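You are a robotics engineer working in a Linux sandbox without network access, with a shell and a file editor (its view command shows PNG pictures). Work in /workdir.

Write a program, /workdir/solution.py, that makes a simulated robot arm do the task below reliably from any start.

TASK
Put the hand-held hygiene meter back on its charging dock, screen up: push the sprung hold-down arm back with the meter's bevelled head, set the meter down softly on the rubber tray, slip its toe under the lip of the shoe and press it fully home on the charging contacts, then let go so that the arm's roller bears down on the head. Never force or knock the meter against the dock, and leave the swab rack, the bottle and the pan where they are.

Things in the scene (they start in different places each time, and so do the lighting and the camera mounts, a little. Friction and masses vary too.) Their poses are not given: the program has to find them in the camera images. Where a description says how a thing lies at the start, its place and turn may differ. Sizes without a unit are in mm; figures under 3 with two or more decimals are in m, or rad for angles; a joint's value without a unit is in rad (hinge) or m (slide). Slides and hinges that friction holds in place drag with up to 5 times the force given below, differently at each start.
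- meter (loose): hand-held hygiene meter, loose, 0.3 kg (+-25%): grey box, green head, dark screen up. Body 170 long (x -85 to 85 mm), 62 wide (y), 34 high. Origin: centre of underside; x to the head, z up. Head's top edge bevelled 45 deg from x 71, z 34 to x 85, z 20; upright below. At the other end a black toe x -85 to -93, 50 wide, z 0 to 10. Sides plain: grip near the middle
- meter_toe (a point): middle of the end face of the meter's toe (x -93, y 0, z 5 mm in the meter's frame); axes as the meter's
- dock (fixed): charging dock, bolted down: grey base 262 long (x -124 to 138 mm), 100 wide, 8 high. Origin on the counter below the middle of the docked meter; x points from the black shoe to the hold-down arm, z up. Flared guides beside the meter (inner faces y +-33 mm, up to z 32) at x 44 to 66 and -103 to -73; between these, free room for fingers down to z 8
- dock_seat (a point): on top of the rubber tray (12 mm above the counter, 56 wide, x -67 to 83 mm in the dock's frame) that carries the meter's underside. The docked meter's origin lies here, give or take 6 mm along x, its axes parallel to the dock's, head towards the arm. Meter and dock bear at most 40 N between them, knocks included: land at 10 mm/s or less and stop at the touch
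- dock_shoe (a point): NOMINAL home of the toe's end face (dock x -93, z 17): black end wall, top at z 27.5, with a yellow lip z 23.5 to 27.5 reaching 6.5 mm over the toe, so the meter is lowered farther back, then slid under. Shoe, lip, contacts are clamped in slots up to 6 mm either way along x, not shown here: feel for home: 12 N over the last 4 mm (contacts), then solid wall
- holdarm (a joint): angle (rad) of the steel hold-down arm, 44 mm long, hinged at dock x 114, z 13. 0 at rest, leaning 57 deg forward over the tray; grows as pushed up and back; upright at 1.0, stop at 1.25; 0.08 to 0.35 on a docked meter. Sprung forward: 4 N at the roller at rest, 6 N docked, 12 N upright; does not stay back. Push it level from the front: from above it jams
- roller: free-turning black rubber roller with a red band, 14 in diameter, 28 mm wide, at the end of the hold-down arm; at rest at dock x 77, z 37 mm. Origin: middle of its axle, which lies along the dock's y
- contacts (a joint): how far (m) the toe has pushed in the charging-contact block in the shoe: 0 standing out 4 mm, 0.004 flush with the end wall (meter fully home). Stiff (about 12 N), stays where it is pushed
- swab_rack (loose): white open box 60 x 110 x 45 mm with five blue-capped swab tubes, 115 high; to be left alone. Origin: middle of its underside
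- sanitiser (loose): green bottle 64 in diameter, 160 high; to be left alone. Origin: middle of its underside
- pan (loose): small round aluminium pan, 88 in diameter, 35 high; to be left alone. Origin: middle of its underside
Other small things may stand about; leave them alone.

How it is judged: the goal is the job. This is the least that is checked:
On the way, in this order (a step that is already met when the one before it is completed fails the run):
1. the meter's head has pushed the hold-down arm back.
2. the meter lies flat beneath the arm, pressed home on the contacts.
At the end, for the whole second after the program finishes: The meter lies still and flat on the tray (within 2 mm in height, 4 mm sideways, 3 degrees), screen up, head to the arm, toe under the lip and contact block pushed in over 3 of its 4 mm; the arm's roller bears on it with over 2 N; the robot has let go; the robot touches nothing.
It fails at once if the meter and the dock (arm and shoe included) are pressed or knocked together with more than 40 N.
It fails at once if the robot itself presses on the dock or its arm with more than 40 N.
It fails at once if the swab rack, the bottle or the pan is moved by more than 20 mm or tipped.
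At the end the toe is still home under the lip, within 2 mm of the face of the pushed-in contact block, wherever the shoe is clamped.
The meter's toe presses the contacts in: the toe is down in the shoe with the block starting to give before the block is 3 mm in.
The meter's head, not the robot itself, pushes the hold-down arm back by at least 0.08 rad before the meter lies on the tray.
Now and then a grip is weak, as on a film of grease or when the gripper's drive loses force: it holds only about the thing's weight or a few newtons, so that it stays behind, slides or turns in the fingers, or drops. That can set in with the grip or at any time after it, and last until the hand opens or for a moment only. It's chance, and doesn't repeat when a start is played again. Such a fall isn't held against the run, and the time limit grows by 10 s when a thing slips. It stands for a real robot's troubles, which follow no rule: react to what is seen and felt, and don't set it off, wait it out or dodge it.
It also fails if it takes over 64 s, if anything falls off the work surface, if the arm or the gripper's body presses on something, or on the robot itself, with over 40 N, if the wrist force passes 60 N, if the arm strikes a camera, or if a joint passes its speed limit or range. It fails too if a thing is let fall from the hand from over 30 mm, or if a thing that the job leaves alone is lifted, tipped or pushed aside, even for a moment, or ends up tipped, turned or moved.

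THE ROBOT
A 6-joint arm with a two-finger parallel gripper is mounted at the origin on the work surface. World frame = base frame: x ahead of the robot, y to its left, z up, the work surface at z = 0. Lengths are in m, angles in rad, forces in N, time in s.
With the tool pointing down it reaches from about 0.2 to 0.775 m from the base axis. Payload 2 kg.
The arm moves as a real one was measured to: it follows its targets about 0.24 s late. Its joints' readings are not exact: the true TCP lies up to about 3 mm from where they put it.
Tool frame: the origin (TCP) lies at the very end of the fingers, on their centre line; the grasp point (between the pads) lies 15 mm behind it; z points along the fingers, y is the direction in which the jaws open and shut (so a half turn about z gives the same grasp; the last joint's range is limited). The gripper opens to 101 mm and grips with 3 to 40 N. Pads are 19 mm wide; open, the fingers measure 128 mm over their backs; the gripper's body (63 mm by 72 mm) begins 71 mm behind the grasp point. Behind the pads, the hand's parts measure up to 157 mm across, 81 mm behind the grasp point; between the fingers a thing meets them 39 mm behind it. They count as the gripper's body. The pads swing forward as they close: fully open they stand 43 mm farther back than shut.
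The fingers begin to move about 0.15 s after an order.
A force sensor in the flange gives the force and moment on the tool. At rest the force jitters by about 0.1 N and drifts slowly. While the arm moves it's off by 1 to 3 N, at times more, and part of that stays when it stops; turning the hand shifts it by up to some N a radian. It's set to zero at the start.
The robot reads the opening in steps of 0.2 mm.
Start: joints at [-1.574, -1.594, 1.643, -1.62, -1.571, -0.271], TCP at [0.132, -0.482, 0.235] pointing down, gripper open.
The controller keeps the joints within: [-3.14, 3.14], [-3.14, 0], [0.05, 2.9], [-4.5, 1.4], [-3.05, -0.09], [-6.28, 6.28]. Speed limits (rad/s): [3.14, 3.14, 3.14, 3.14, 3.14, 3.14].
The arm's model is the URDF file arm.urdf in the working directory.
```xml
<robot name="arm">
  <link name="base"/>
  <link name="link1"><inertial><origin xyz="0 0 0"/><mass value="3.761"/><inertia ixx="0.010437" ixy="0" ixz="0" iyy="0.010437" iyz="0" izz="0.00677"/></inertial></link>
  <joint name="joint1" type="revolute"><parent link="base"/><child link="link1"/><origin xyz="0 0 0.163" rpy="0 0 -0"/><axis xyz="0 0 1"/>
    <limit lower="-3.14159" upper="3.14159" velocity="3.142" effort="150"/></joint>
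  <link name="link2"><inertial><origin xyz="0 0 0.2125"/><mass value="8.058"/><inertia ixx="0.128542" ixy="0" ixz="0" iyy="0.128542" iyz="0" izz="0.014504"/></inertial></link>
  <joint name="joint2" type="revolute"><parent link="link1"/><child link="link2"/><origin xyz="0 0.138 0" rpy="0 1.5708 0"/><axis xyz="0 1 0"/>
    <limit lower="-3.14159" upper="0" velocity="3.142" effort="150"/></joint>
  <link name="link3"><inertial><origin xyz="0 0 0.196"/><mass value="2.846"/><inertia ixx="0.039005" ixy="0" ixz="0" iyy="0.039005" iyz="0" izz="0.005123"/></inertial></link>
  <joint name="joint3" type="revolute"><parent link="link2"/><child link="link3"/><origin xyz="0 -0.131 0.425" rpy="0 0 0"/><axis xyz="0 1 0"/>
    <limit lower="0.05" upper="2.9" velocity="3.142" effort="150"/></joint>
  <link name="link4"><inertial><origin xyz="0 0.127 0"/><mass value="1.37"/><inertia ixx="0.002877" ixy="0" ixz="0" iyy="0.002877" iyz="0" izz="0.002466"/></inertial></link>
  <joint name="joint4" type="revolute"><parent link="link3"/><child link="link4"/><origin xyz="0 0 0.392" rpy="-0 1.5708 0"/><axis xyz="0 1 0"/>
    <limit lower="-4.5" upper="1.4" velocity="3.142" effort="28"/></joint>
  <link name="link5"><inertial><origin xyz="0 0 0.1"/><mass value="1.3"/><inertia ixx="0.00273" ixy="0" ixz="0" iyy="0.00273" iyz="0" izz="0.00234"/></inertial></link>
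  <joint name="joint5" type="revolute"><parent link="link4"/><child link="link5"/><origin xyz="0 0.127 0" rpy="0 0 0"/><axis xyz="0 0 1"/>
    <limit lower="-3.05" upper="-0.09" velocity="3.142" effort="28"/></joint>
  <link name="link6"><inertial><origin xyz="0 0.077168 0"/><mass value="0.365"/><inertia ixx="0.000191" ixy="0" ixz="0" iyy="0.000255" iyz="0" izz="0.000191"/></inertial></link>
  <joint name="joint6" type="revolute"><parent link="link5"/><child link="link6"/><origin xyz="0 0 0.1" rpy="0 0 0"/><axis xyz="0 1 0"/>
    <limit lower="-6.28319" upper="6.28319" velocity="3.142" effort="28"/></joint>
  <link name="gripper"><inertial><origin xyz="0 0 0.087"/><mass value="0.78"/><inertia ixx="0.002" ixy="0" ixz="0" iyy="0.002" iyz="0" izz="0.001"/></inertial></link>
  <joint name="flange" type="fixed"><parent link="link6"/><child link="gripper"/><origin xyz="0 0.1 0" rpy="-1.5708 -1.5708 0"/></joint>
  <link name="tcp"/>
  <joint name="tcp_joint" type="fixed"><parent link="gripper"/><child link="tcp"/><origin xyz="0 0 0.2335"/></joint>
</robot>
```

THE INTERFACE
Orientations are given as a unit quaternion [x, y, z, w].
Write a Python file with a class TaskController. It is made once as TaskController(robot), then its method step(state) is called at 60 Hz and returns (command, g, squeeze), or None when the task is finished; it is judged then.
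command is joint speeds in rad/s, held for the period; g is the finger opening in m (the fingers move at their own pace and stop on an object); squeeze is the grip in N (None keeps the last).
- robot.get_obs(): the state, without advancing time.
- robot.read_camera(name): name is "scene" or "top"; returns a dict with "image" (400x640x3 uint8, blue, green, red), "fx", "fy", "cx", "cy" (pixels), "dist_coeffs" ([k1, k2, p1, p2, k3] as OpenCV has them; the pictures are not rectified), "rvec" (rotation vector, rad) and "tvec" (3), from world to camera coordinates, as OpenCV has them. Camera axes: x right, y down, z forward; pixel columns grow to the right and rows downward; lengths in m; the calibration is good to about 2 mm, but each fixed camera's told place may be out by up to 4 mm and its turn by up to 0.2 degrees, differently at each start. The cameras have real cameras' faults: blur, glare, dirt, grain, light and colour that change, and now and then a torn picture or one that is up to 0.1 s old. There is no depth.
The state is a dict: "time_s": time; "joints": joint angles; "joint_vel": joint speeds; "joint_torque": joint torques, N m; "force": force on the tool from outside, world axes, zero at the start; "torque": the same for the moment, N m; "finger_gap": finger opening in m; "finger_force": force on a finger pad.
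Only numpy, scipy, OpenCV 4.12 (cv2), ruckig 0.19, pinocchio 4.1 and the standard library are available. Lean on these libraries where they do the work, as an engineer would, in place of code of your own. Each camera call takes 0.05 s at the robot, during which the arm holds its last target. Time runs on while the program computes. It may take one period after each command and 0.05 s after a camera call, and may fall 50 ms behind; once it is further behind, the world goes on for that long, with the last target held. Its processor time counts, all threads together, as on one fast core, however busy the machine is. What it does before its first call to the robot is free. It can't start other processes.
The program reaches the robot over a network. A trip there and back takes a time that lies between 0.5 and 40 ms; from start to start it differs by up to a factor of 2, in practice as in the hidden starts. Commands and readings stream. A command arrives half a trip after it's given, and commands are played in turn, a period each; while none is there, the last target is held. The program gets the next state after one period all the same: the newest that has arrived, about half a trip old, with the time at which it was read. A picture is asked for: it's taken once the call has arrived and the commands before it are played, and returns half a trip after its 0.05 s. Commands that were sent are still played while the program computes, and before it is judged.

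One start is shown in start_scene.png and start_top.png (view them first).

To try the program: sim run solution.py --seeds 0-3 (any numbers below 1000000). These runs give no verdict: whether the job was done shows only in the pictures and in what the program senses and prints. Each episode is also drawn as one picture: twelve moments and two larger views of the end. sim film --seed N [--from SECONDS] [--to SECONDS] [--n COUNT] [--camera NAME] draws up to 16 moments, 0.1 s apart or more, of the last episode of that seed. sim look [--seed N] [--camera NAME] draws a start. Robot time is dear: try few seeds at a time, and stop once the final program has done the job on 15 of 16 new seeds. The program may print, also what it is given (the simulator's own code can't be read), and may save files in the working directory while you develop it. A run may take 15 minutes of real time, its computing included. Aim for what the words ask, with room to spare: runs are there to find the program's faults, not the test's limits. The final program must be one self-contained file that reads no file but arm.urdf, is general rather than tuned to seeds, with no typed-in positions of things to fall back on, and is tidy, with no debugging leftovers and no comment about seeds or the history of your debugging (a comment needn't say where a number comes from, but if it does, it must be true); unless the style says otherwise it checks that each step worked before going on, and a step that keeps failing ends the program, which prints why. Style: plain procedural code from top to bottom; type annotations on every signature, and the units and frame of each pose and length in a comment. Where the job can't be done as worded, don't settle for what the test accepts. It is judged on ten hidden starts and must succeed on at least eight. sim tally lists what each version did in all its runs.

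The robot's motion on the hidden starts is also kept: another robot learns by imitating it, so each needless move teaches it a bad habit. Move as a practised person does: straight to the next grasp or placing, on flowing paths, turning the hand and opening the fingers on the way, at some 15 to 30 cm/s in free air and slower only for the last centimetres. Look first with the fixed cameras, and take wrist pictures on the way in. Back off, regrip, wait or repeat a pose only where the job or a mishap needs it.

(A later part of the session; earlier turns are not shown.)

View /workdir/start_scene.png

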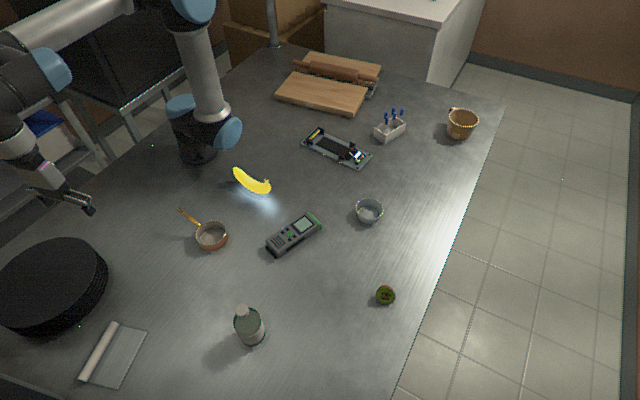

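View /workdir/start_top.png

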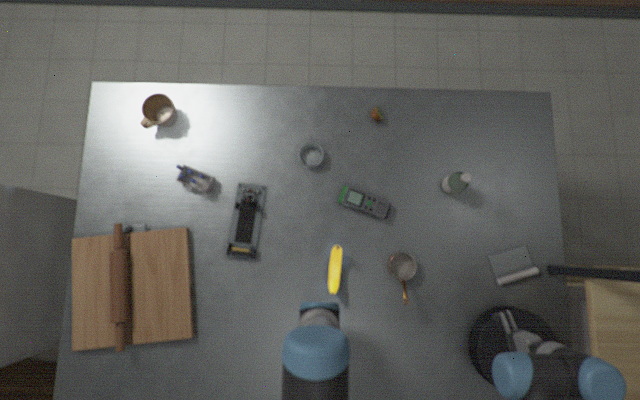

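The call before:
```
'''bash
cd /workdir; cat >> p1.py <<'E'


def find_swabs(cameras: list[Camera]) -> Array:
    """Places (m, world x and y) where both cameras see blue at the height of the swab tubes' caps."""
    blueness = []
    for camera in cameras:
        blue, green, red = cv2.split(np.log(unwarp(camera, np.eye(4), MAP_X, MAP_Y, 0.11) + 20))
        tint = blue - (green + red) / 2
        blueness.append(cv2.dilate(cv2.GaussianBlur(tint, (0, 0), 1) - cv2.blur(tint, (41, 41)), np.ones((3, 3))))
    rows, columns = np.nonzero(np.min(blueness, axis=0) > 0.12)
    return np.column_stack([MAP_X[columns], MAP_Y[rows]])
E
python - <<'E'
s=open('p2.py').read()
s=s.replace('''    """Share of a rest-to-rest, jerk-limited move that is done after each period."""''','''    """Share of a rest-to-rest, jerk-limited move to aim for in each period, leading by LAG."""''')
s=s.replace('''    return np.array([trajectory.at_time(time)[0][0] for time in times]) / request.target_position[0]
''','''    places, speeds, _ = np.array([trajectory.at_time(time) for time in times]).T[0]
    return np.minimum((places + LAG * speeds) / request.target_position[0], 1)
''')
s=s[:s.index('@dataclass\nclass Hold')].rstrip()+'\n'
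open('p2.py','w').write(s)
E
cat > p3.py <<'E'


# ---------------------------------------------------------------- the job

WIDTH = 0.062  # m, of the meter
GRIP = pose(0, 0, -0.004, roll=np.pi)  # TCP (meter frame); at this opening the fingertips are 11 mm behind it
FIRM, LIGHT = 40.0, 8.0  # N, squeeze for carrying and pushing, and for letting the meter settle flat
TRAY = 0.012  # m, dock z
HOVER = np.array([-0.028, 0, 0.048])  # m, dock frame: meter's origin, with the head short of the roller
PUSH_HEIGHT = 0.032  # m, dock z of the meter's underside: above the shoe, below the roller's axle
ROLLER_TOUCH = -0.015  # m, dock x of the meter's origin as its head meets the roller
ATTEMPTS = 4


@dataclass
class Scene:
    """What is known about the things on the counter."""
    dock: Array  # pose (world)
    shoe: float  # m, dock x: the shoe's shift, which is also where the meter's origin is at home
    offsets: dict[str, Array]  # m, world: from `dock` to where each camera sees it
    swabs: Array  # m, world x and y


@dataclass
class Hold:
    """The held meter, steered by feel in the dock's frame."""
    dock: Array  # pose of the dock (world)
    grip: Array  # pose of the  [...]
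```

```text
seed 3: ran (42.9 s, 1.15 s of it while the program computed)
  peaks (forces smoothed over 0.04 s; joint_speed as a share of its limit): {'wrist_N': 29.47, 'joint_speed': 0.4}
  printed:
    hover -2.2 -0.2 match 0.72
    roller -0.9 [-10.33  -0.    32.03]
    touch [15.05  0.32 14.28]
    down [15.41  0.29 14.22]
    wall 11.8 shoe 5.5 F by x [-19.82 -19.82 -19.82  -5.93  -5.    -3.38  27.21]
    Attempt 1 failed at 14.6 s: the toe did not reach the end wall.
    found [12.11  1.4  14.15  1.7   0.11 -0.02] True
    wall -5.8 shoe 5.5 F by x [1.84 1.99 2.16 2.33 2.15 2.1  1.59]
    Attempt 2 failed at 24.0 s: the toe did not reach the end wall.
    found [10.03  0.87 13.39  1.24 -0.84  0.06] True
    wall -5.6 shoe 5.5 F by x [2.07 1.97 2.09 2.05 1.25 1.35 1.48]
    Attempt 3 failed at 33.0 s: the toe did not reach the end wall.
    found [ 9.9   0.7  13.37  1.2  -0.74  0.19] True
    wall 5.6 shoe 5.5 F by x [-1.59 -1.59 10.66 11.48 11.8  12.11 18.02]
    end [-0.38  0.32] match 0.58
    The meter is docked.
    /workdir/data/r_223344.pkl pick@0.0 close@4.6 carry@4.9 job@8.3 push_arm@8.4 set_down@10.7 press_home@12.7 find_again@14.6 pick@17.2 job@20.2 close@20.3 press_home@20.7 find_again@24.0 pick@26.6 job@29.5 close@29.6 press_home@30.0 find_again@33.0 pick@35.5 job@38.4 close@38.5 press_home@38.9 let_go@40.3 confirm@40.5 job@41.4
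seed 4: ran (22.72 s, 0.4 s of it while the program computed)
  peaks (forces smoothed over 0.04 s; joint_speed as a share of its limit): {'wrist_N': 29.25, 'joint_speed': 0.24}
  printed:
    hover -1.2 -0.6 match 0.68
    roller -0.4 [-10.63  -0.    32.03]
    touch [14.37 -0.2  13.77]
    down [14.7  -0.17 13.77]
    wall 11.1 shoe 5.1 F by x [-18.91 -18.91 -18.91  -6.85  -4.8   -3.47  27.18]
    Attempt 1 failed at 13.2 s: the toe did not reach the end wall.
    found [10.21  0.33 13.73  2.06 -0.06  0.56] True
    wall 5.8 shoe 5.1 F by x [-1.72 -1.72 10.04 10.76 11.3  11.75 18.25]
    end [0.01 0.19] match 0.42
    The meter is docked.
    /workdir/data/r_221892.pkl pick@0.0 close@3.6 carry@4.0 job@6.6 push_arm@6.7 set_down@8.9 press_home@11.1 find_again@13.2 pick@15.6 job@18.2 close@18.3 press_home@18.6 let_go@20.1 confirm@20.3 job@21.2
seed 5: ran (17.68 s, 0.2 s of it while the program computed)
  peaks (forces smoothed over 0.04 s; joint_speed as a share of its limit): {'wrist_N': 19.66, 'joint_speed': 0.26}
  printed:
    hover 1.4 2.4 match 0.78
    roller -2.6 [-8.64  0.   32.02]
    touch [ 8.02  0.21 13.22]
    down [ 8.43  0.33 12.55]
    wall -3.0 shoe -2.8 F by x [-0.78 -0.67  9.15  9.66 10.29 10.47 17.38]
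    end [-0.48  0.55] match 0.83
    The meter is docked.
    /workdir/data/r_221656.pkl pick@0.0 close@4.4 carry@4.8 job@7.7 push_arm@7.8 set_down@9.8 press_home@12.5 let_go@15.1 confirm@15.4 job@16.2
seed 6: ran (26.18 s, 0.34 s of it while the program computed)
  peaks (forces smoothed over 0.04 s; joint_speed as a share of its limit): {'wrist_N': 21.2, 'joint_speed': 0.23}
  printed:
    hover -0.9 0.1 match 0.74
    roller -1.0 [-10.06   0.    32.03]
    touch [ 6.17 -0.02 13.31]
    down [ 7.64  0.01 11.79]
    wall -15.7 shoe -4.5 F by x [2.26 2.01 2.32 2.35 1.93 1.97 2.03]
    Attempt 1 failed at 16.7 s: the toe did not reach the end wall.
    found [ 0.39  0.9  13.07  2.22 -0.35  0.29] True
    wall -4.1 shoe -4.5 F by x [-1.96 -1.96 10.52 11.27 12.08 12.68 19.06]
    end [0.   0.56] match 0.64
    The meter is docked.
    /workdir/data/r_222264.pkl pick@0.0 close@3.5 carry@3.9 job@7.2 push_arm@7.3 set_down@9.2 press_home@12.4 find_again@16.7 pick@19.0 job@21.7 close@21.8 press_home@22.1 let_go@23.6 confirm@23.9 job@24.7
seed 3 drawn, picture: /workdir/pics/film_26_3.png
seed 4 drawn, picture: /workdir/pics/film_26_4.png
seed 5 drawn, picture: /workdir/pics/film_26_5.png
seed 6 drawn, picture: /workdir/pics/film_26_6.png
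4 run
push_a 8.44 [-30.15  -0.13  47.92] [-30.42  -0.04  48.27] F [  0.01   0.34  -0.00] M [ -0.10   0.01  -0.01] 61.2 45.4
push_a 8.61 [-29.98  -0.12  47.75] [-30.41  -0.05  47.89] F [ -0.04   0.23  -0.62] M [ -0.05  -0.01  -0.01] 61.2 45.4
push_a 8.71 [-27.84  -0.05  45.08] [-30.12   0.00  47.61] F [ -0.41   0.53  -0.05] M [ -0.15  -0.06  -0.00] 61.2 45.4
push_a 8.81 [-26.03  -0.02  41.58] [-28.46  -0.02  45.62] F [ -0.30   0.24   0.22] M [ -0.06  -0.08  -0.03] 61.2 45.4
push_a 8.91 [-24.70  -0.01  38.08] [-26.69   0.03  42.35] F [ -0.66   0.48  -0.07] M [ -0.13  -0.20  -0.01] 61.2 45.4
push_a 9.01 [-23.72  -0.00  34.82] [-25.25   0.06  38.86] F [  0.39   0.22  -0.12] M [ -0.05   0.11  -0.02] 61.2 45.4
push_a 9.11 [-22.91  -0.00  33.20] [-24.20   0.10  35.54] F [ -0.01   0.84  -0.41] M [ -0.23  -0.00  -0.02] 61.2 45.4
push_a 9.21 [-20.33  -0.00  32.51] [-23.31   0.11  33.45] F [ -1.16   0.33   0.26] M [ -0.08  -0.28  -0.02] 61.2 45.4
push_a 9.31 [-17.33  -0.00  32.21] [-21.18   0.10  32.51] F [ -1.12   0.50   0.11] M [ -0.14  -0.31  -0.01] 61.2 45.4
push_a 9.41 [-14.33  -0.00  32.09] [-18.36   0.09  32.07] F [ -0.73   0.42  -0.64] M [ -0.12  -0.21  -0.02] 61.2 45.4
push_a 9.51 [-11.33  -0.00  32.04] [-15.35   0.08  31.90] F [  0.03   0.24   0.13] M [ -0.07   0.02  -0.02] 61.2 45.4
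push_a 9.61 [ -9.26  -0.00  32.03] [-14.40   0.11  31.36] F [-12.09   0.12   1.12] M [ -0.10  -0.08  -0.04] 61.2 45.5
push_a 9.71 [ -6.26  -0.00  32.03] [-11.54   0.11  31.24] F [-11.44   0.17   1.54] M [ -0.05  -0.15  -0.02] 61.2 45.5
push_a 9.81 [ -3.26  -0.00  32.03] [ -8.48   0.11  31.27] F [-10.66   0.58   0.73] M [ -0.15  -0.08  -0.03] 61.2 45.5
push_a 9.91 [ -0.26  -0.00  32.03] [ -5.45   0.11  31.27] F [-10.63   0.38   1.31] M [ -0.10  -0.13  -0.01] 61.2 45.5
push_a 10.01 [  2.74  -0.00  32.03] [ -2.44   0.12  31.25] F [ -9.65   0.41  -0.13] M [ -0.12  -0.01  -0.03] 61.2 45.6
push_a 10.11 [  5.74  -0.00  32.03] [  0.52   0.14  31.13] F [ -8.65   0.66  -2.76] M [ -0.29   0.12  -0.05] 61.2 45.4
push_a 10.21 [  8.74  -0.00  32.03] [  3.43   0.18  30.99] F [ -8.28  -0.31  -4.14] M [ -0.07   0.20  -0.06] 61.2 45.6
push_a 10.31 [ 11.74  -0.00  32.03] [  6.33   0.20  30.84] F [ -8.52  -0.89  -5.72] M [  0.03   0.17  -0.08] 61.2 46.1
push_a 10.41 [ 14.74  -0.00  32.03] [  9.22   0.21  30.72] F [ -8.45  -0.18  -7.23] M [ -0.22   0.28  -0.11] 61.2 46.4
push_a 10.51 [ 16.63  -0.00  32.03] [ 12.11   0.22  30.65] F [ -9.03  -0.29  -6.12] M [ -0.20   0.23  -0.11] 61.2 46.6
push_a 10.61 [ 17.43  -0.00  32.03] [ 14.22   0.22  30.56] F [ -8.56  -0.34  -7.12] M [ -0.20   0.45  -0.11] 61.2 46.7
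set_do 10.71 [ 17.57  -0.00  31.47] [ 15.28   0.23  30.52] F [ -8.66  -0.73  -7.25] M [ -0.11   0.47  -0.11] 61.2 46.7
set_do 10.81 [ 17.57  -0.00  30.52] [ 15.67   0.23  30.13] F [ -8.82  -0.68  -7.10] M [ -0.14   0.42  -0.12] 61.2 46.7
set_do 10.91 [ 17.57  -0.00  29.57] [ 15.73   0.21  29.31] F [ -9.32  -0.52  -5.38] M [ -0.13   0.39  -0.13] 61.2 46.6
set_do 11.01 [ 17.57  -0.00  28.62] [ 15.72   0.20  28.47] F [-10.44   0.12  -3.74] M [ -0.21   0.40  -0.12] 61.2 46.7
set_do 11.11 [ 17.57  -0.00  27.67] [ 15.69   0.19  27.62] F [-12.45   0.14  -1.60] M [ -0.11   0.21  -0.08] 61.2 46.8
set_do 11.21 [ 17.57  -0.00  26.72] [ 15.65   0.18  26.72] F [-12.72   0.26  -1.15] M [ -0.13   0.29  -0.06] 61.2 46.9
set_do 11.31 [ 17.57  -0.00  25.77] [ 15.60   0.18  25.75] F [-13.23   0.12  -1.99] M [ -0.11   0.22  -0.07] 61.2 46.9
set_do 11.41 [ 17.57  -0.00  24.82] [ 15.55   0.19  24.77] F [-13.58   0.38  -1.81] M [ -0.17   0.20  -0.07] 61.2 46.9
set_do 11.51 [ 17.57  -0.00  23.87] [ 15.50   0.21  23.78] F [-14.07   0.46  -2.38] M [ -0.19   0.16  -0.07] 61.2 46.9
set_do 11.61 [ 17.57  -0.00  22.92] [ 15.44   0.21  22.79] F [-14.17   0.55  -2.25] M [ -0.22   0.21  -0.07] 61.2 46.9
set_do 11.71 [ 17.57  -0.00  21.97] [ 15.39   0.22  21.80] F [-14.70   0.71  -2.19] M [ -0.26   0.16  -0.06] 61.2 47.0
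set_do 11.81 [ 17.57  -0.00  21.02] [ 15.34   0.24  20.81] F [-15.04   0.30  -3.14] M [ -0.15   0.15  -0.08] 61.2 47.0
set_do 11.91 [ 17.57  -0.00  20.07] [ 15.27   0.26  19.80] F [-14.36   0.25  -3.40] M [ -0.13   0.42  -0.08] 61.2 47.0
set_do 12.01 [ 17.57  -0.00  19.12] [ 15.22   0.27  18.80] F [-14.73   0.33  -3.49] M [ -0.16   0.41  -0.07] 61.2 47.0
set_do 12.11 [ 17.57  -0.00  18.17] [ 15.15   0.28  17.81] F [-14.79   0.33  -3.34] M [ -0.16   0.47  -0.07] 61.2 47.0
set_do 12.21 [ 17.57  -0.00  17.22] [ 15.09   0.30  16.80] F [-15.39   0.60  -3.64] M [ -0.23   0.37  -0.07] 61.2 46.9
set_do 12.31 [ 17.57  -0.00  16.33] [ 15.04   0.32  15.81] F [-15.05   0.16  -4.22] M [ -0.11   0.53  -0.08] 61.2 46.9
set_do 12.41 [ 17.57  -0.00  15.65] [ 14.97   0.34  14.84] F [-15.24  -0.32  -4.31] M [  0.02   0.57  -0.07] 61.2 46.9
set_do 12.51 [ 17.57  -0.00  15.21] [ 15.05   0.32  14.28] F [-18.14   1.20   0.82] M [ -0.09   0.21   0.01] 61.2 47.2
set_do 12.61 [ 17.57   0.00  15.21] [ 15.41   0.28  14.25] F [-18.33   2.77   5.29] M [ -0.24   0.12   0.03] 61.8 13.4
press_ 12.71 [ 17.49   0.00  15.22] [ 15.41   0.29  14.22] F [-18.73   2.54   5.51] M [ -0.16   0.09   0.03] 61.8 13.4
press_ 12.81 [ 16.89   0.02  15.31] [ 15.42   0.22  14.35] F [-18.03   2.61   6.33] M [ -0.19  -0.05   0.02] 61.2 53.6
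press_ 12.91 [ 16.29   0.02  15.36] [ 15.33   0.20  14.46] F [-11.98   1.74   1.67] M [ -0.28   0.05  -0.03] 61.2 53.2
press_ 13.01 [ 15.69   0.02  15.35] [ 15.15   0.19  14.53] F [ -7.33   0.88  -1.06] M [ -0.23   0.16  -0.06] 61.2 52.9
press_ 13.11 [ 15.09   0.02  15.31] [ 14.77   0.17  14.57] F [ -5.87   0.50  -2.04] M [ -0.17   0.15  -0.07] 61.2 52.8
press_ 13.21 [ 14.49   0.02  15.26] [ 14.24   0.18  14.55] F [ -5.32   0.95  -1.63] M [ -0.28   0.15  -0.08] 61.2 52.8
press_ 13.31 [ 13.89   0.02  15.22] [ 13.69   0.20  14.52] F [ -4.61   0.75  -2.40] M [ -0.25   0.09  -0.07] 61.2 52.8
press_ 13.41 [ 13.29   0.02  15.16] [ 13.17   0.20  14.49] F [ -3.55   0.26  -3.15] M [ -0.13   0.14  -0.05] 61.2 52.8
press_ 13.51 [ 12.69   0.02  15.10] [ 12.64   0.19  14.47] F [ -3.05   0.65  -2.80] M [ -0.24   0.17  -0.05] 61.2 52.8
press_ 13.61 [ 12.09   0.02  15.01] [ 12.43   0.19  14.49] F [  3.30   0.15  -7.13] M [ -0.29   0.16  -0.10] 61.2 52.5
press_ 13.71 [ 11.49   0.02  14.89] [ 12.33   0.18  14.56] F [  7.60   0.01  -7.15] M [ -0.22   0.16  -0.15] 61.2 52.3
press_ 13.81 [ 10.89   0.02  14.77] [ 12.22   0.17  14.69] F [ 10.95   0.00  -6.67] M [ -0.18  -0.04  -0.17] 61.2 52.3
press_ 13.91 [ 10.29   0.02  14.65] [ 12.12   0.16  14.82] F [ 15.20   0.40  -7.01] M [ -0.26   0.03  -0.20] 61.2 52.3
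press_ 14.01 [  9.83   0.02  14.53] [ 12.01   0.16  14.94] F [ 19.01   0.47  -6.92] M [ -0.23  -0.04  -0.23] 61.2 52.3
press_ 14.11 [  9.52   0.02  14.41] [ 11.94   0.15  15.04] F [ 21.89   0.85  -7.21] M [ -0.30  -0.10  -0.26] 61.2 52.3
press_ 14.21 [  9.22   0.02  14.30] [ 11.89   0.15  15.08] F [ 23.98   0.76  -6.77] M [ -0.23  -0.11  -0.28] 61.2 52.3
press_ 14.31 [  8.92   0.02  14.18] [ 11.84   0.15  15.11] F [ 26.10   1.03  -6.82] M [ -0.28  -0.06  -0.29] 61.2 52.3
press_ 14.41 [  8.87   0.02  14.06] [ 11.79   0.14  15.14] F [ 28.12   0.82  -6.48] M [ -0.18  -0.03  -0.31] 61.2 52.3
press_ 14.51 [ 10.62   0.02  13.96] [ 11.85   0.19  15.12] F [ 25.46   1.73  -3.82] M [ -0.26  -0.05  -0.33] 61.2 52.3
press_ 14.61 [ 11.97   0.02  13.90] [ 12.11   0.24  14.69] F [ 14.84   1.93  -2.48] M [ -0.22   0.06  -0.32] 61.2 52.5
find_a 14.71 [ 12.12   0.02  13.89] [ 12.29   0.22  14.06] F [  3.77   2.12   0.55] M [ -0.28  -0.11  -0.14] 61.2 52.8
find_a 14.81 [ 12.12   0.02  13.89] [ 12.40   0.21  13.83] F [ -0.73   0.56   1.46] M [ -0.17  -0.14  -0.01] 62.5 0.0
find_a 14.91 [ 12.12   0.02  13.89] [ 12.80   0.03  13.82] F [ -0.80   0.90   2.64] M [ -0.26  -0.20  -0.02] 74.7 0.0
find_a 15.01 [ 12.12   0.02  13.89] [ 12.94   0.05  13.96] F [ -0.93   0.52   1.73] M [ -0.13  -0.25  -0.02] 78.1 0.0
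find_a 15.11 [ 12.12   0.02  13.89] [ 12.94   0.08  16.11] F [  0.11   0.51   1.79] M [ -0.14   0.06  -0.02] 78.1 0.0
find_a 15.21 [ 12.12   0.02  13.89] [ 12.95   0.09  23.86] F [ -1.24   0.60   1.66] M [ -0.17  -0.35  -0.02] 78.1 0.0
find_a 15.31 [ 12.12   0.02  13.89] [ 13.20  -0.04  39.04] F [ -1.29   0.71   0.95] M [ -0.19  -0.36  -0.03] 78.1 0.0
find_a 15.41 [ 12.12   0.02  13.89] [ 13.71  -0.31  61.72] F [  0.40   1.11   0.88] M [ -0.34   0.12  -0.02] 78.1 0.0
find_a 15.51 [ 12.12   0.02  13.89] [ 14.31  -0.61  89.50] F [  1.09   0.47   1.58] M [ -0.13   0.32  -0.02] 78.1 0.0
find_a 15.61 [ 12.12   0.02  13.89] [ 14.54  -0.92 119.02] F [  0.41   0.87   1.79] M [ -0.25   0.12  -0.02] 78.1 0.0
find_a 15.71 [ 12.12   0.02  13.89] [ 12.85  -1.62 148.81] F [  1.87   0.49   2.16] M [ -0.10   0.47  -0.01] 78.1 0.0
find_a 15.81 [ 12.12   0.02  13.89] [  6.32  -4.03 176.79] F [  0.87   0.72   2.35] M [ -0.18   0.16  -0.02] 78.1 0.0
find_a 15.91 [ 12.12   0.02  13.89] [ -6.59  -8.67 199.07] F [  1.40   0.83   2.68] M [ -0.19   0.32  -0.02] 78.1 0.0
find_a 16.01 [ 12.12   0.02  13.89] [-26.13 -15.74 212.53] F [  0.71   0.22   2.19] M [ -0.02   0.12  -0.03] 78.1 0.0
find_a 16.11 [ 12.12   0.02  13.89] [-51.12 -24.99 219.36] F [ -0.18   1.07   1.16] M [ -0.29  -0.08  -0.02] 78.1 0.0
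find_a 16.21 [ 12.12   0.02  13.89] [-78.66 -35.21 222.63] F [  0.82   0.06   2.97] M [ -0.00   0.25  -0.02] 78.1 0.0
find_a 16.31 [ 12.12   0.02  13.89] [-106.83 -45.55 224.09] F [  0.80  -0.09   3.06] M [  0.04   0.25  -0.01] 78.1 0.0
find_a 16.41 [ 12.12   0.02  13.89] [-135.11 -55.88 224.69] F [ -1.86  -0.10   2.49] M [  0.05  -0.52  -0.01] 78.1 0.0
find_a 16.51 [ 12.12   0.02  13.89] [-163.40 -66.18 224.89] F [ -1.04   0.14   3.14] M [ -0.03  -0.29  -0.02] 78.1 0.0
find_a 16.61 [ 12.12   0.02  13.89] [-191.66 -76.46 224.94] F [  0.05   0.63   3.57] M [ -0.17   0.02  -0.02] 78.1 0.0
find_a 16.71 [ 12.12   0.02  13.89] [-219.77 -86.67 224.89] F [  0.37  -0.88   3.55] M [  0.25   0.15  -0.02] 78.1 0.0
find_a 16.81 [ 12.12   0.02  13.89] [-246.14 -96.08 224.77] F [ -0.69   0.38   1.05] M [ -0.14  -0.10  -0.01] 78.1 0.0
find_a 16.91 [ 12.12   0.02  13.89] [-267.88 -103.50 224.57] F [ -1.16   1.78   2.90] M [ -0.56  -0.19  -0.01] 78.1 0.0
find_a 17.01 [ 12.12   0.02  13.89] [-282.78 -108.29 224.37] F [ -0.31   0.50   2.89] M [ -0.18   0.05  -0.01] 78.1 0.0
find_a 17.11 [ 12.12   0.02  13.89] [-290.74 -110.69 224.27] F [  0.58   0.34   3.39] M [ -0.13   0.25  -0.01] 78.1 0.0
pick   17.21 [ 12.12   0.02  13.89] [-294.58 -111.73 224.11] F [  0.64   0.67   2.49] M [ -0.19   0.23  -0.02] 78.1 0.0
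pick   17.85 [ 12.12   0.02  13.89] [-297.71 -112.55 224.00] F [  0.43   1.20   2.85] M [ -0.34   0.15  -0.02] 78.1 0.0
pick   17.95 [ 12.12   0.02  13.89] [-297.63 -112.50 224.00] F [  0.09   1.17   2.57] M [ -0.34   0.06  -0.01] 78.1 0.0
pick   18.05 [ 12.12   0.02  13.89] [-296.27 -112.04 223.95] F [ -0.96  -0.07   2.56] M [  0.01  -0.19  -0.01] 84.8 0.0
pick   18.15 [ 12.12   0.02  13.89] [-290.73 -110.12 224.04] F [ -0.30  -1.03   2.70] M [  0.29   0.03  -0.02] 86.1 0.0
pick   18.25 [ 12.12   0.02  13.89] [-279.24 -106.17 224.11] F [ -0.61   0.24   2.10] M [ -0.10  -0.04   0.00] 86.1 0.0
pick   18.35 [ 12.12   0.02  13.89] [-261.37 -100.11 224.25] F [ -0.77   0.87   2.76] M [ -0.29  -0.09  -0.00] 86.1 0.0
< truncated lines 159-251 >
...[  0.09   0.39  -0.01] 86.1 0.0
pick   28.27 [ -6.59   0.00  11.57] [-95.52 -41.40 224.92] F [  0.24  -0.15   0.14] M [  0.06   0.09  -0.01] 86.1 0.0
pick   28.38 [ -6.59   0.00  11.57] [-67.37 -31.03 222.83] F [  0.61  -0.03   0.77] M [  0.02   0.15  -0.01] 86.1 0.0
pick   28.48 [ -6.59   0.00  11.57] [-40.95 -21.13 216.05] F [  0.47   0.70   0.68] M [ -0.18   0.08  -0.02] 86.1 0.0
pick   28.57 [ -6.59   0.00  11.57] [-19.13 -12.71 203.37] F [  2.27   1.14   0.26] M [ -0.28   0.59  -0.02] 86.1 0.0
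pick   28.68 [ -6.59   0.00  11.57] [ -4.09  -6.76 184.60] F [  0.39   0.46  -0.18] M [ -0.06   0.02  -0.01] 86.1 0.0
pick   28.77 [ -6.59   0.00  11.57] [  4.21  -3.60 160.13] F [  1.40   0.44   1.99] M [ -0.09   0.39  -0.01] 86.1 0.0
pick   28.88 [ -6.59   0.00  11.57] [  8.32  -2.12 131.69] F [  1.70   1.22   0.07] M [ -0.34   0.49  -0.03] 86.1 0.0
pick   28.98 [ -6.59   0.00  11.57] [ 10.20  -1.44 102.07] F [  0.82  -0.00   0.14] M [  0.02   0.25  -0.02] 86.1 0.0
pick   29.07 [ -6.59   0.00  11.57] [ 10.83  -1.03  74.01] F [ -0.11  -0.02  -1.22] M [  0.02  -0.02  -0.01] 86.1 0.0
pick   29.18 [ -6.59   0.00  11.57] [ 10.80  -0.69  50.42] F [  0.47   0.38  -1.11] M [ -0.11   0.15  -0.03] 86.1 0.0
pick   29.27 [ -6.59   0.00  11.57] [ 10.52  -0.40  32.65] F [  0.91  -0.19   0.20] M [  0.06   0.30  -0.02] 86.1 0.0
pick   29.38 [ -6.59   0.00  11.57] [ 10.20  -0.17  21.83] F [  1.01   0.26   0.50] M [ -0.07   0.32  -0.02] 86.1 0.0
pick   29.48 [ -6.59   0.00  11.57] [ 10.11  -0.09  16.50] F [  1.02   0.43  -0.08] M [ -0.13   0.31  -0.02] 86.1 0.0
job    29.57 [ -6.59   0.00  11.57] [ 10.04  -0.02  13.99] F [  1.05   0.75   0.26] M [ -0.20   0.33  -0.02] 86.1 0.0
close  29.68 [ 10.03   0.00  12.00] [ 10.02  -0.02  12.87] F [  0.36   0.30   0.36] M [ -0.08   0.14  -0.02] 86.1 0.0
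close  29.77 [ 10.03   0.00  12.00] [ 10.03  -0.02  12.39] F [  0.28   0.32   0.32] M [ -0.08   0.09  -0.02] 84.8 0.0
close  29.88 [ 10.03   0.00  12.00] [ 10.03  -0.00  12.17] F [  0.08   0.23   0.37] M [ -0.07   0.03  -0.01] 72.6 0.0
press_ 29.98 [  9.94   0.00  12.00] [ 10.06   0.10  12.21] F [ -7.17   3.49   7.46] M [ -0.00  -0.08  -0.05] 61.4 42.4
press_ 30.07 [  9.34   0.00  12.07] [ 10.03   0.06  12.35] F [ -1.06   1.82   5.39] M [  0.09   0.11  -0.03] 61.4 43.7
press_ 30.18 [  8.74   0.00  12.10] [  9.90   0.03  12.36] F [  5.02   0.45   0.07] M [  0.09   0.09  -0.05] 61.4 43.2
press_ 30.27 [  8.14   0.00  12.10] [  9.27   0.03  12.29] F [  2.11   0.05   0.52] M [  0.14  -0.00  -0.01] 61.6 24.3
press_ 30.38 [  7.54   0.00  12.09] [  8.57   0.02  12.24] F [  2.28   0.19  -0.14] M [  0.07   0.13  -0.00] 61.6 21.5
press_ 30.48 [  6.94   0.00  12.07] [  7.96   0.03  12.22] F [  2.09  -0.24  -0.27] M [  0.19   0.07  -0.00] 61.6 21.4
press_ 30.57 [  6.34   0.00  12.05] [  7.36   0.03  12.20] F [  1.64  -0.08  -0.16] M [  0.14  -0.06   0.01] 61.6 21.4
press_ 30.68 [  5.74   0.00  12.03] [  6.76   0.02  12.19] F [  1.69   0.35  -0.10] M [  0.02  -0.04   0.01] 61.6 21.4
press_ 30.77 [  5.14   0.00  12.02] [  6.16   0.02  12.17] F [  1.89   0.33   0.28] M [  0.01   0.02  -0.00] 61.6 21.4
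press_ 30.88 [  4.54   0.00  12.01] [  5.56   0.02  12.16] F [  1.87   0.27   0.34] M [  0.03   0.01  -0.01] 61.6 21.4
press_ 30.98 [  3.94   0.00  12.00] [  4.95   0.02  12.14] F [  1.74   0.50   0.83] M [ -0.06  -0.04  -0.00] 61.6 21.4
press_ 31.07 [  3.34   0.00  11.99] [  4.35   0.02  12.13] F [  2.24   0.22   0.22] M [  0.02   0.12   0.01] 61.6 21.4
press_ 31.18 [  2.74   0.00  11.98] [  3.75   0.02  12.11] F [  2.02   0.14   0.21] M [  0.03   0.05  -0.00] 61.6 21.4
press_ 31.27 [  2.14   0.00  11.97] [  3.16  -0.00  12.12] F [  1.86   0.08   0.04] M [  0.06   0.01   0.01] 61.6 21.4
press_ 31.38 [  1.54   0.00  11.95] [  2.56   0.00  12.10] F [  1.95   0.25  -0.08] M [ -0.01   0.03  -0.00] 61.6 21.4
press_ 31.48 [  0.94   0.00  11.93] [  1.95   0.00  12.09] F [  1.77   0.45  -0.16] M [ -0.07  -0.02   0.01] 61.6 21.4
press_ 31.57 [  0.34   0.00  11.92] [  1.36  -0.00  12.07] F [  1.98   0.11   0.16] M [  0.03   0.03  -0.00] 61.6 21.4
press_ 31.68 [ -0.26   0.00  11.90] [  0.76  -0.00  12.06] F [  1.91   0.21  -0.12] M [  0.00   0.01  -0.00] 61.6 21.4
press_ 31.77 [ -0.86   0.00  11.89] [  0.16  -0.00  12.04] F [  1.72  -0.34   0.24] M [  0.15  -0.03   0.00] 61.6 21.4
press_ 31.88 [ -1.46   0.00  11.88] [ -0.45  -0.01  12.02] F [  1.92  -0.12   0.01] M [  0.07   0.01   0.01] 61.6 21.4
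press_ 31.98 [ -2.06   0.00  11.86] [ -1.05  -0.01  12.01] F [  2.29   0.18  -0.29] M [ -0.01   0.12  -0.01] 61.6 21.4
press_ 32.08 [ -2.66   0.00  11.84] [ -1.64  -0.02  12.00] F [  2.14   0.48  -0.19] M [ -0.10   0.09   0.00] 61.6 21.4
press_ 32.17 [ -3.26   0.00  11.82] [ -2.24  -0.01  11.99] F [  1.85   0.08  -0.10] M [  0.01   0.01  -0.01] 61.6 21.4
press_ 32.27 [ -3.86   0.00  11.80] [ -2.85  -0.03  11.96] F [  1.64   0.16  -0.34] M [ -0.00  -0.04   0.00] 61.6 21.4
press_ 32.38 [ -4.46   0.00  11.78] [ -3.44  -0.02  11.95] F [  1.09  -0.37  -0.22] M [  0.12  -0.23  -0.00] 61.6 21.4
press_ 32.48 [ -5.06   0.00  11.76] [ -4.04  -0.02  11.93] F [  1.34  -0.39   0.07] M [  0.13  -0.13  -0.01] 61.6 21.4
press_ 32.58 [ -5.66   0.00  11.74] [ -4.65  -0.03  11.90] F [  1.47  -0.57  -0.18] M [  0.18  -0.11   0.02] 61.6 21.4
press_ 32.67 [ -6.26   0.00  11.73] [ -5.24  -0.03  11.89] F [  1.54  -0.45   0.03] M [  0.14  -0.08   0.00] 61.6 21.4
press_ 32.77 [ -6.57   0.00  11.71] [ -5.84  -0.04  11.87] F [  1.57  -0.22   0.34] M [  0.06  -0.08  -0.00] 61.6 21.4
press_ 32.88 [ -6.57   0.00  11.70] [ -6.24  -0.04  11.86] F [  1.61  -0.32   0.31] M [  0.09  -0.07   0.01] 61.6 21.4
press_ 32.98 [ -6.57   0.00  11.69] [ -6.31  -0.04  11.86] F [  1.81  -0.42   0.24] M [  0.12  -0.02   0.00] 61.6 21.4
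find_a 33.08 [ -6.57   0.00  11.69] [ -6.31  -0.03  11.85] F [  1.80  -0.15   0.38] M [  0.06  -0.02  -0.00] 61.6 21.4
find_a 33.17 [ -6.57   0.00  11.69] [ -6.47  -0.02  11.77] F [ -0.40  -0.26  -0.03] M [  0.09  -0.06  -0.02] 64.8 0.0
find_a 33.27 [ -6.57   0.00  11.69] [ -6.57  -0.01  11.69] F [  0.04  -0.21   0.25] M [  0.08   0.03  -0.00] 77.0 0.0
find_a 33.38 [ -6.57   0.00  11.69] [ -6.64   0.02  11.94] F [ -0.27  -0.54  -0.71] M [  0.17  -0.07  -0.02] 78.1 0.0
find_a 33.48 [ -6.57   0.00  11.69] [ -6.74   0.07  14.80] F [ -0.30  -0.04  -1.16] M [  0.03  -0.07  -0.02] 78.1 0.0
find_a 33.58 [ -6.57   0.00  11.69] [ -6.72   0.05  23.73] F [ -0.09  -0.88  -0.99] M [  0.26  -0.01  -0.02] 78.1 0.0
find_a 33.67 [ -6.57   0.00  11.69] [ -6.44  -0.10  40.19] F [  0.31   0.55  -2.51] M [ -0.15   0.11  -0.01] 78.1 0.0
find_a 33.77 [ -6.57   0.00  11.69] [ -5.88  -0.40  63.95] F [  0.91   0.02  -1.15] M [  0.02   0.27  -0.01] 78.1 0.0
find_a 33.88 [ -6.57   0.00  11.69] [ -5.30  -0.72  92.19] F [ -1.21   0.91  -0.26] M [ -0.26  -0.34  -0.02] 78.1 0.0
find_a 33.98 [ -6.57   0.00  11.69] [ -5.09  -0.96 121.82] F [ -0.41   0.22  -0.92] M [ -0.05  -0.14  -0.02] 78.1 0.0
find_a 34.08 [ -6.57   0.00  11.69] [ -6.81  -1.76 151.58] F [  1.16  -0.48  -0.52] M [  0.19   0.27  -0.01] 78.1 0.0
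find_a 34.17 [ -6.57   0.00  11.69] [-13.31  -4.32 179.19] F [  1.04  -0.32  -0.07] M [  0.15   0.21  -0.02] 78.1 0.0
find_a 34.27 [ -6.57   0.00  11.69] [-26.13  -9.27 200.70] F [  0.32   0.79  -0.13] M [ -0.18  -0.00  -0.02] 78.1 0.0
find_a 34.38 [ -6.57   0.00  11.69] [-45.52 -16.81 213.34] F [ -0.45   0.06  -0.09] M [  0.04  -0.22  -0.01] 78.1 0.0
find_a 34.48 [ -6.57   0.00  11.69] [-70.27 -26.68 219.71] F [ -0.13   1.33  -0.29] M [ -0.36  -0.09  -0.02] 78.1 0.0
find_a 34.58 [ -6.57   0.00  11.69] [-97.56 -37.59 222.74] F [  0.14  -0.12  -0.65] M [  0.06   0.04  -0.02] 78.1 0.0
find_a 34.67 [ -6.57   0.00  11.69] [-125.45 -48.64 224.08] F [ -0.17   0.14  -0.84] M [ -0.04  -0.04  -0.02] 78.1 0.0
find_a 34.77 [ -6.57   0.00  11.69] [-153.44 -59.66 224.63] F [  0.19  -0.20  -0.73] M [  0.06   0.06  -0.01] 78.1 0.0
find_a 34.88 [ -6.57   0.00  11.69] [-181.44 -70.66 224.81] F [ -0.22   0.20   0.29] M [ -0.06  -0.05  -0.01] 78.1 0.0
find_a 34.98 [ -6.57   0.00  11.69] [-209.38 -81.63 224.83] F [  0.20  -0.16   0.77] M [  0.03   0.09  -0.01] 78.1 0.0
find_a 35.08 [ -6.57   0.00  11.69] [-236.28 -92.07 224.76] F [ -1.29   0.24  -0.65] M [ -0.10  -0.30  -0.02] 78.1 0.0
find_a 35.17 [ -6.57   0.00  11.69] [-259.37 -100.72 224.59] F [ -0.61  -0.28  -0.30] M [  0.05  -0.06  -0.03] 78.1 0.0
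find_a 35.27 [ -6.57   0.00  11.69] [-276.29 -106.74 224.39] F [ -1.38  -0.19  -1.00] M [  0.01  -0.25  -0.02] 78.1 0.0
find_a 35.38 [ -6.57   0.00  11.69] [-285.90 -109.94 224.25] F [  0.18  -0.20   0.42] M [  0.04   0.16  -0.03] 78.1 0.0
find_a 35.48 [ -6.57   0.00  11.69] [-290.62 -111.40 224.13] F [ -0.15  -0.40   0.51] M [  0.12   0.02  -0.00] 78.1 0.0
pick   36.10 [ -6.57   0.00  11.69] [-294.53 -112.55 224.00] F [  0.51  -0.31  -0.21] M [  0.10   0.16  -0.02] 78.1 0.0
pick   36.20 [ -6.57   0.00  11.69] [-294.46 -112.50 224.00] F [  0.49   0.00  -0.12] M [ -0.01   0.17  -0.02] 78.1 0.0
pick   36.30 [ -6.57   0.00  11.69] [-293.11 -112.04 223.95] F [ -0.36  -0.10   0.50] M [  0.01  -0.00  -0.01] 84.8 0.0
pick   36.40 [ -6.57   0.00  11.69] [-287.57 -110.10 224.03] F [ -1.54  -0.74  -0.71] M [  0.19  -0.32  -0.01] 86.1 0.0
pick   36.50 [ -6.57   0.00  11.69] [-276.08 -106.13 224.11] F [ -1.95  -1.38   0.04] M [  0.37  -0.45  -0.01] 86.1 0.0
pick   36.60 [ -6.57   0.00  11.69] [-258.24 -100.03 224.25] F [ -2.55  -0.42   0.05] M [  0.09  -0.61  -0.01] 86.1 0.0
pick   36.70 [ -6.57   0.00  11.69] [-234.62 -91.94 224.47] F [ -2.01   1.08  -0.53] M [ -0.33  -0.53  -0.02] 86.1 0.0
pick   36.80 [ -6.57   0.00  11.69] [-207.77 -82.52 224.67] F [ -1.18   0.85   0.16] M [ -0.24  -0.31  -0.02] 86.1 0.0
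pick   36.90 [ -6.57   0.00  11.69] [-179.96 -72.49 224.82] F [ -1.42  -0.46   0.65] M [  0.13  -0.39  -0.01] 86.1 0.0
pick   37.00 [ -6.57   0.00  11.69] [-151.88 -62.20 224.94] F [ -1.41  -1.29  -0.39] M [  0.39  -0.40  -0.01] 86.1 0.0
pick   37.10 [ -6.57   0.00  11.69] [-123.74 -51.81 225.04] F [  0.38  -0.98  -0.00] M [  0.30   0.13  -0.01] 86.1 0.0
pick   37.20 [ -6.57   0.00  11.69] [-95.53 -41.38 224.92] F [ -0.19   0.38  -0.27] M [ -0.10  -0.02  -0.01] 86.1 0.0
pick   37.30 [ -6.57   0.00  11.69] [-67.38 -31.00 222.84] F [  0.16   0.90   1.27] M [ -0.25   0.04  -0.02] 86.1 0.0
pick   37.40 [ -6.57   0.00  11.69] [-40.97 -21.09 216.05] F [  1.52  -0.09   0.98] M [  0.06   0.38  -0.02] 86.1 0.0
pick   37.50 [ -6.57   0.00  11.69] [-19.18 -12.68 203.36] F [  1.03   0.45   1.35] M [ -0.07   0.21  -0.02] 86.1 0.0
pick   37.60 [ -6.57   0.00  11.69] [ -4.18  -6.75 184.59] F [ -0.27  -1.26   0.96] M [  0.42  -0.18  -0.01] 86.1 0.0
pick   37.70 [ -6.57   0.00  11.69] [  4.10  -3.59 160.13] F [  0.23  -0.60   0.17] M [  0.21   0.02  -0.00] 86.1 0.0
pick   37.80 [ -6.57   0.00  11.69] [  8.20  -2.11 131.68] F [  0.02   0.24   1.53] M [ -0.04  -0.01  -0.02] 86.1 0.0
pick   37.90 [ -6.57   0.00  11.69] [ 10.08  -1.44 102.06] F [  0.37   0.11   0.06] M [ -0.02   0.11  -0.02] 86.1 0.0
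pick   38.00 [ -6.57   0.00  11.69] [ 10.70  -1.03  74.00] F [ -0.18  -0.19  -0.19] M [  0.07  -0.03  -0.01] 86.1 0.0
pick   38.10 [ -6.57   0.00  11.69] [ 10.68  -0.69  50.43] F [ -0.47   0.18  -0.84] M [ -0.04  -0.13  -0.02] 86.1 0.0
pick   38.20 [ -6.57   0.00  11.69] [ 10.38  -0.40  32.64] F [ -0.15  -0.58   0.25] M [  0.17  -0.02  -0.01] 86.1 0.0
pick   38.30 [ -6.57   0.00  11.69] [ 10.07  -0.17  21.83] F [  0.22  -0.01   0.25] M [  0.01   0.09  -0.00] 86.1 0.0
pick   38.40 [ -6.57   0.00  11.69] [  9.99  -0.08  16.51] F [ -0.48   0.26  -0.26] M [ -0.08  -0.13  -0.02] 86.1 0.0
job    38.50 [ -6.57   0.00  11.69] [  9.91  -0.03  13.99] F [ -0.54  -0.68   0.39] M [  0.20  -0.13  -0.01] 86.1 0.0
close  38.60 [  9.90   0.00  12.00] [  9.90  -0.01  12.88] F [  0.18   0.15  -0.09] M [ -0.03   0.07  -0.03] 86.1 0.0
close  38.70 [  9.90   0.00  12.00] [  9.90  -0.01  12.39] F [  0.70   0.19  -0.08] M [ -0.07   0.20  -0.01] 84.8 0.0
close  38.80 [  9.90   0.00  12.00] [  9.90  -0.01  12.17] F [  0.46   0.18  -0.24] M [ -0.05   0.13  -0.00] 72.6 0.0
press_ 38.90 [  9.81   0.00  12.00] [  9.93   0.10  12.20] F [ -6.65   3.55   6.45] M [ -0.10  -0.05  -0.03] 61.4 42.5
press_ 39.00 [  9.21   0.00  12.06] [  9.90   0.06  12.34] F [ -0.94   1.85   4.48] M [  0.07   0.11  -0.02] 61.4 43.9
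press_ 39.10 [  8.61   0.00  12.08] [  9.80   0.03  12.35] F [  5.57   0.32  -0.63] M [  0.10   0.16  -0.07] 61.4 43.4
press_ 39.20 [  8.01   0.00  12.03] [  9.67   0.04  12.37] F [ 10.77  -0.06  -4.05] M [  0.02   0.26  -0.09] 61.4 44.7
press_ 39.30 [  7.41   0.00  11.95] [  9.19   0.04  12.35] F [ 11.49   0.32  -3.44] M [ -0.06   0.37  -0.09] 61.4 44.6
press_ 39.40 [  6.81   0.00  11.89] [  8.67   0.04  12.35] F [ 11.53   0.66  -3.01] M [ -0.12   0.30  -0.11] 61.4 44.6
press_ 39.50 [  6.21   0.00  11.83] [  8.14   0.03  12.35] F [ 11.85   0.99  -2.89] M [ -0.18   0.31  -0.12] 61.4 44.6
press_ 39.60 [  5.61   0.00  11.78] [  7.59   0.02  12.33] F [ 11.75   0.63  -2.14] M [ -0.05   0.24  -0.12] 61.4 44.6
press_ 39.70 [  5.01   0.00  11.74] [  7.04   0.02  12.32] F [ 12.00   0.81  -1.25] M [ -0.08   0.26  -0.12] 61.4 44.7
press_ 39.80 [  4.41   0.00  11.71] [  6.48   0.01  12.32] F [ 12.04   0.33  -1.15] M [  0.08   0.23  -0.13] 61.4 44.7
press_ 39.90 [  3.81   0.00  11.68] [  5.91   0.02  12.31] F [ 11.91   0.60  -1.10] M [  0.03   0.16  -0.12] 61.4 44.7
press_ 40.00 [  3.26   0.00  11.62] [  5.66   0.02  12.35] F [ 17.22   0.26  -4.18] M [ -0.05   0.04  -0.19] 61.4 44.7
press_ 40.10 [  3.90   0.00  11.55] [  5.57  -0.01  12.48] F [ 20.87   0.01  -4.80] M [  0.03   0.08  -0.23] 61.4 44.9
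press_ 40.20 [  5.10   0.00  11.47] [  5.71   0.08  12.38] F [ 15.46   0.65  -2.20] M [  0.04   0.09  -0.24] 61.4 44.9
let_go 40.30 [  5.54   0.00  11.47] [  5.89   0.07  12.25] F [  2.51   3.10   9.40] M [  0.10   0.23  -0.18] 61.4 46.1
let_go 40.40 [  5.54   0.00  11.47] [  5.97   0.07  12.26] F [ -3.63   3.33  13.02] M [  0.26   0.15  -0.13] 61.4 46.4
let_go 40.50 [  5.54   0.00  11.47] [  5.82   0.02  11.70] F [  0.20   0.03  -0.04] M [ -0.00   0.11  -0.03] 68.4 0.0
confir 40.60 [  5.54   0.00  11.47] [  5.90  -0.00  11.55] F [  0.06   0.21   0.02] M [ -0.06   0.03  -0.01] 77.9 0.0
confir 40.70 [  5.54   0.00  11.47] [  5.86   0.03  12.26] F [ -0.81   0.28  -0.46] M [ -0.09  -0.22  -0.01] 78.1 0.0
confir 40.80 [  5.54   0.00  11.47] [  5.79   0.08  16.82] F [ -0.08   0.72  -1.32] M [ -0.19  -0.01  -0.02] 78.1 0.0
confir 40.90 [  5.54   0.00  11.47] [  5.91   0.01  28.12] F [ -0.53   0.34  -2.37] M [ -0.09  -0.13  -0.02] 78.1 0.0
confir 41.00 [  5.54   0.00  11.47] [  6.29  -0.18  45.51] F [  0.20   0.58  -0.49] M [ -0.16   0.08  -0.00] 78.1 0.0
confir 41.10 [  5.54   0.00  11.47] [  6.64  -0.36  65.36] F [ -0.39   0.24  -0.34] M [ -0.07  -0.10  -0.02] 78.1 0.0
confir 41.20 [  5.54   0.00  11.47] [  6.81  -0.44  82.52] F [  1.10   0.15   0.34] M [ -0.04   0.34  -0.02] 78.1 0.0
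confir 41.30 [  5.54   0.00  11.47] [  6.58  -0.30  92.56] F [  0.45   0.35  -0.48] M [ -0.09   0.15  -0.03] 78.1 0.0
```

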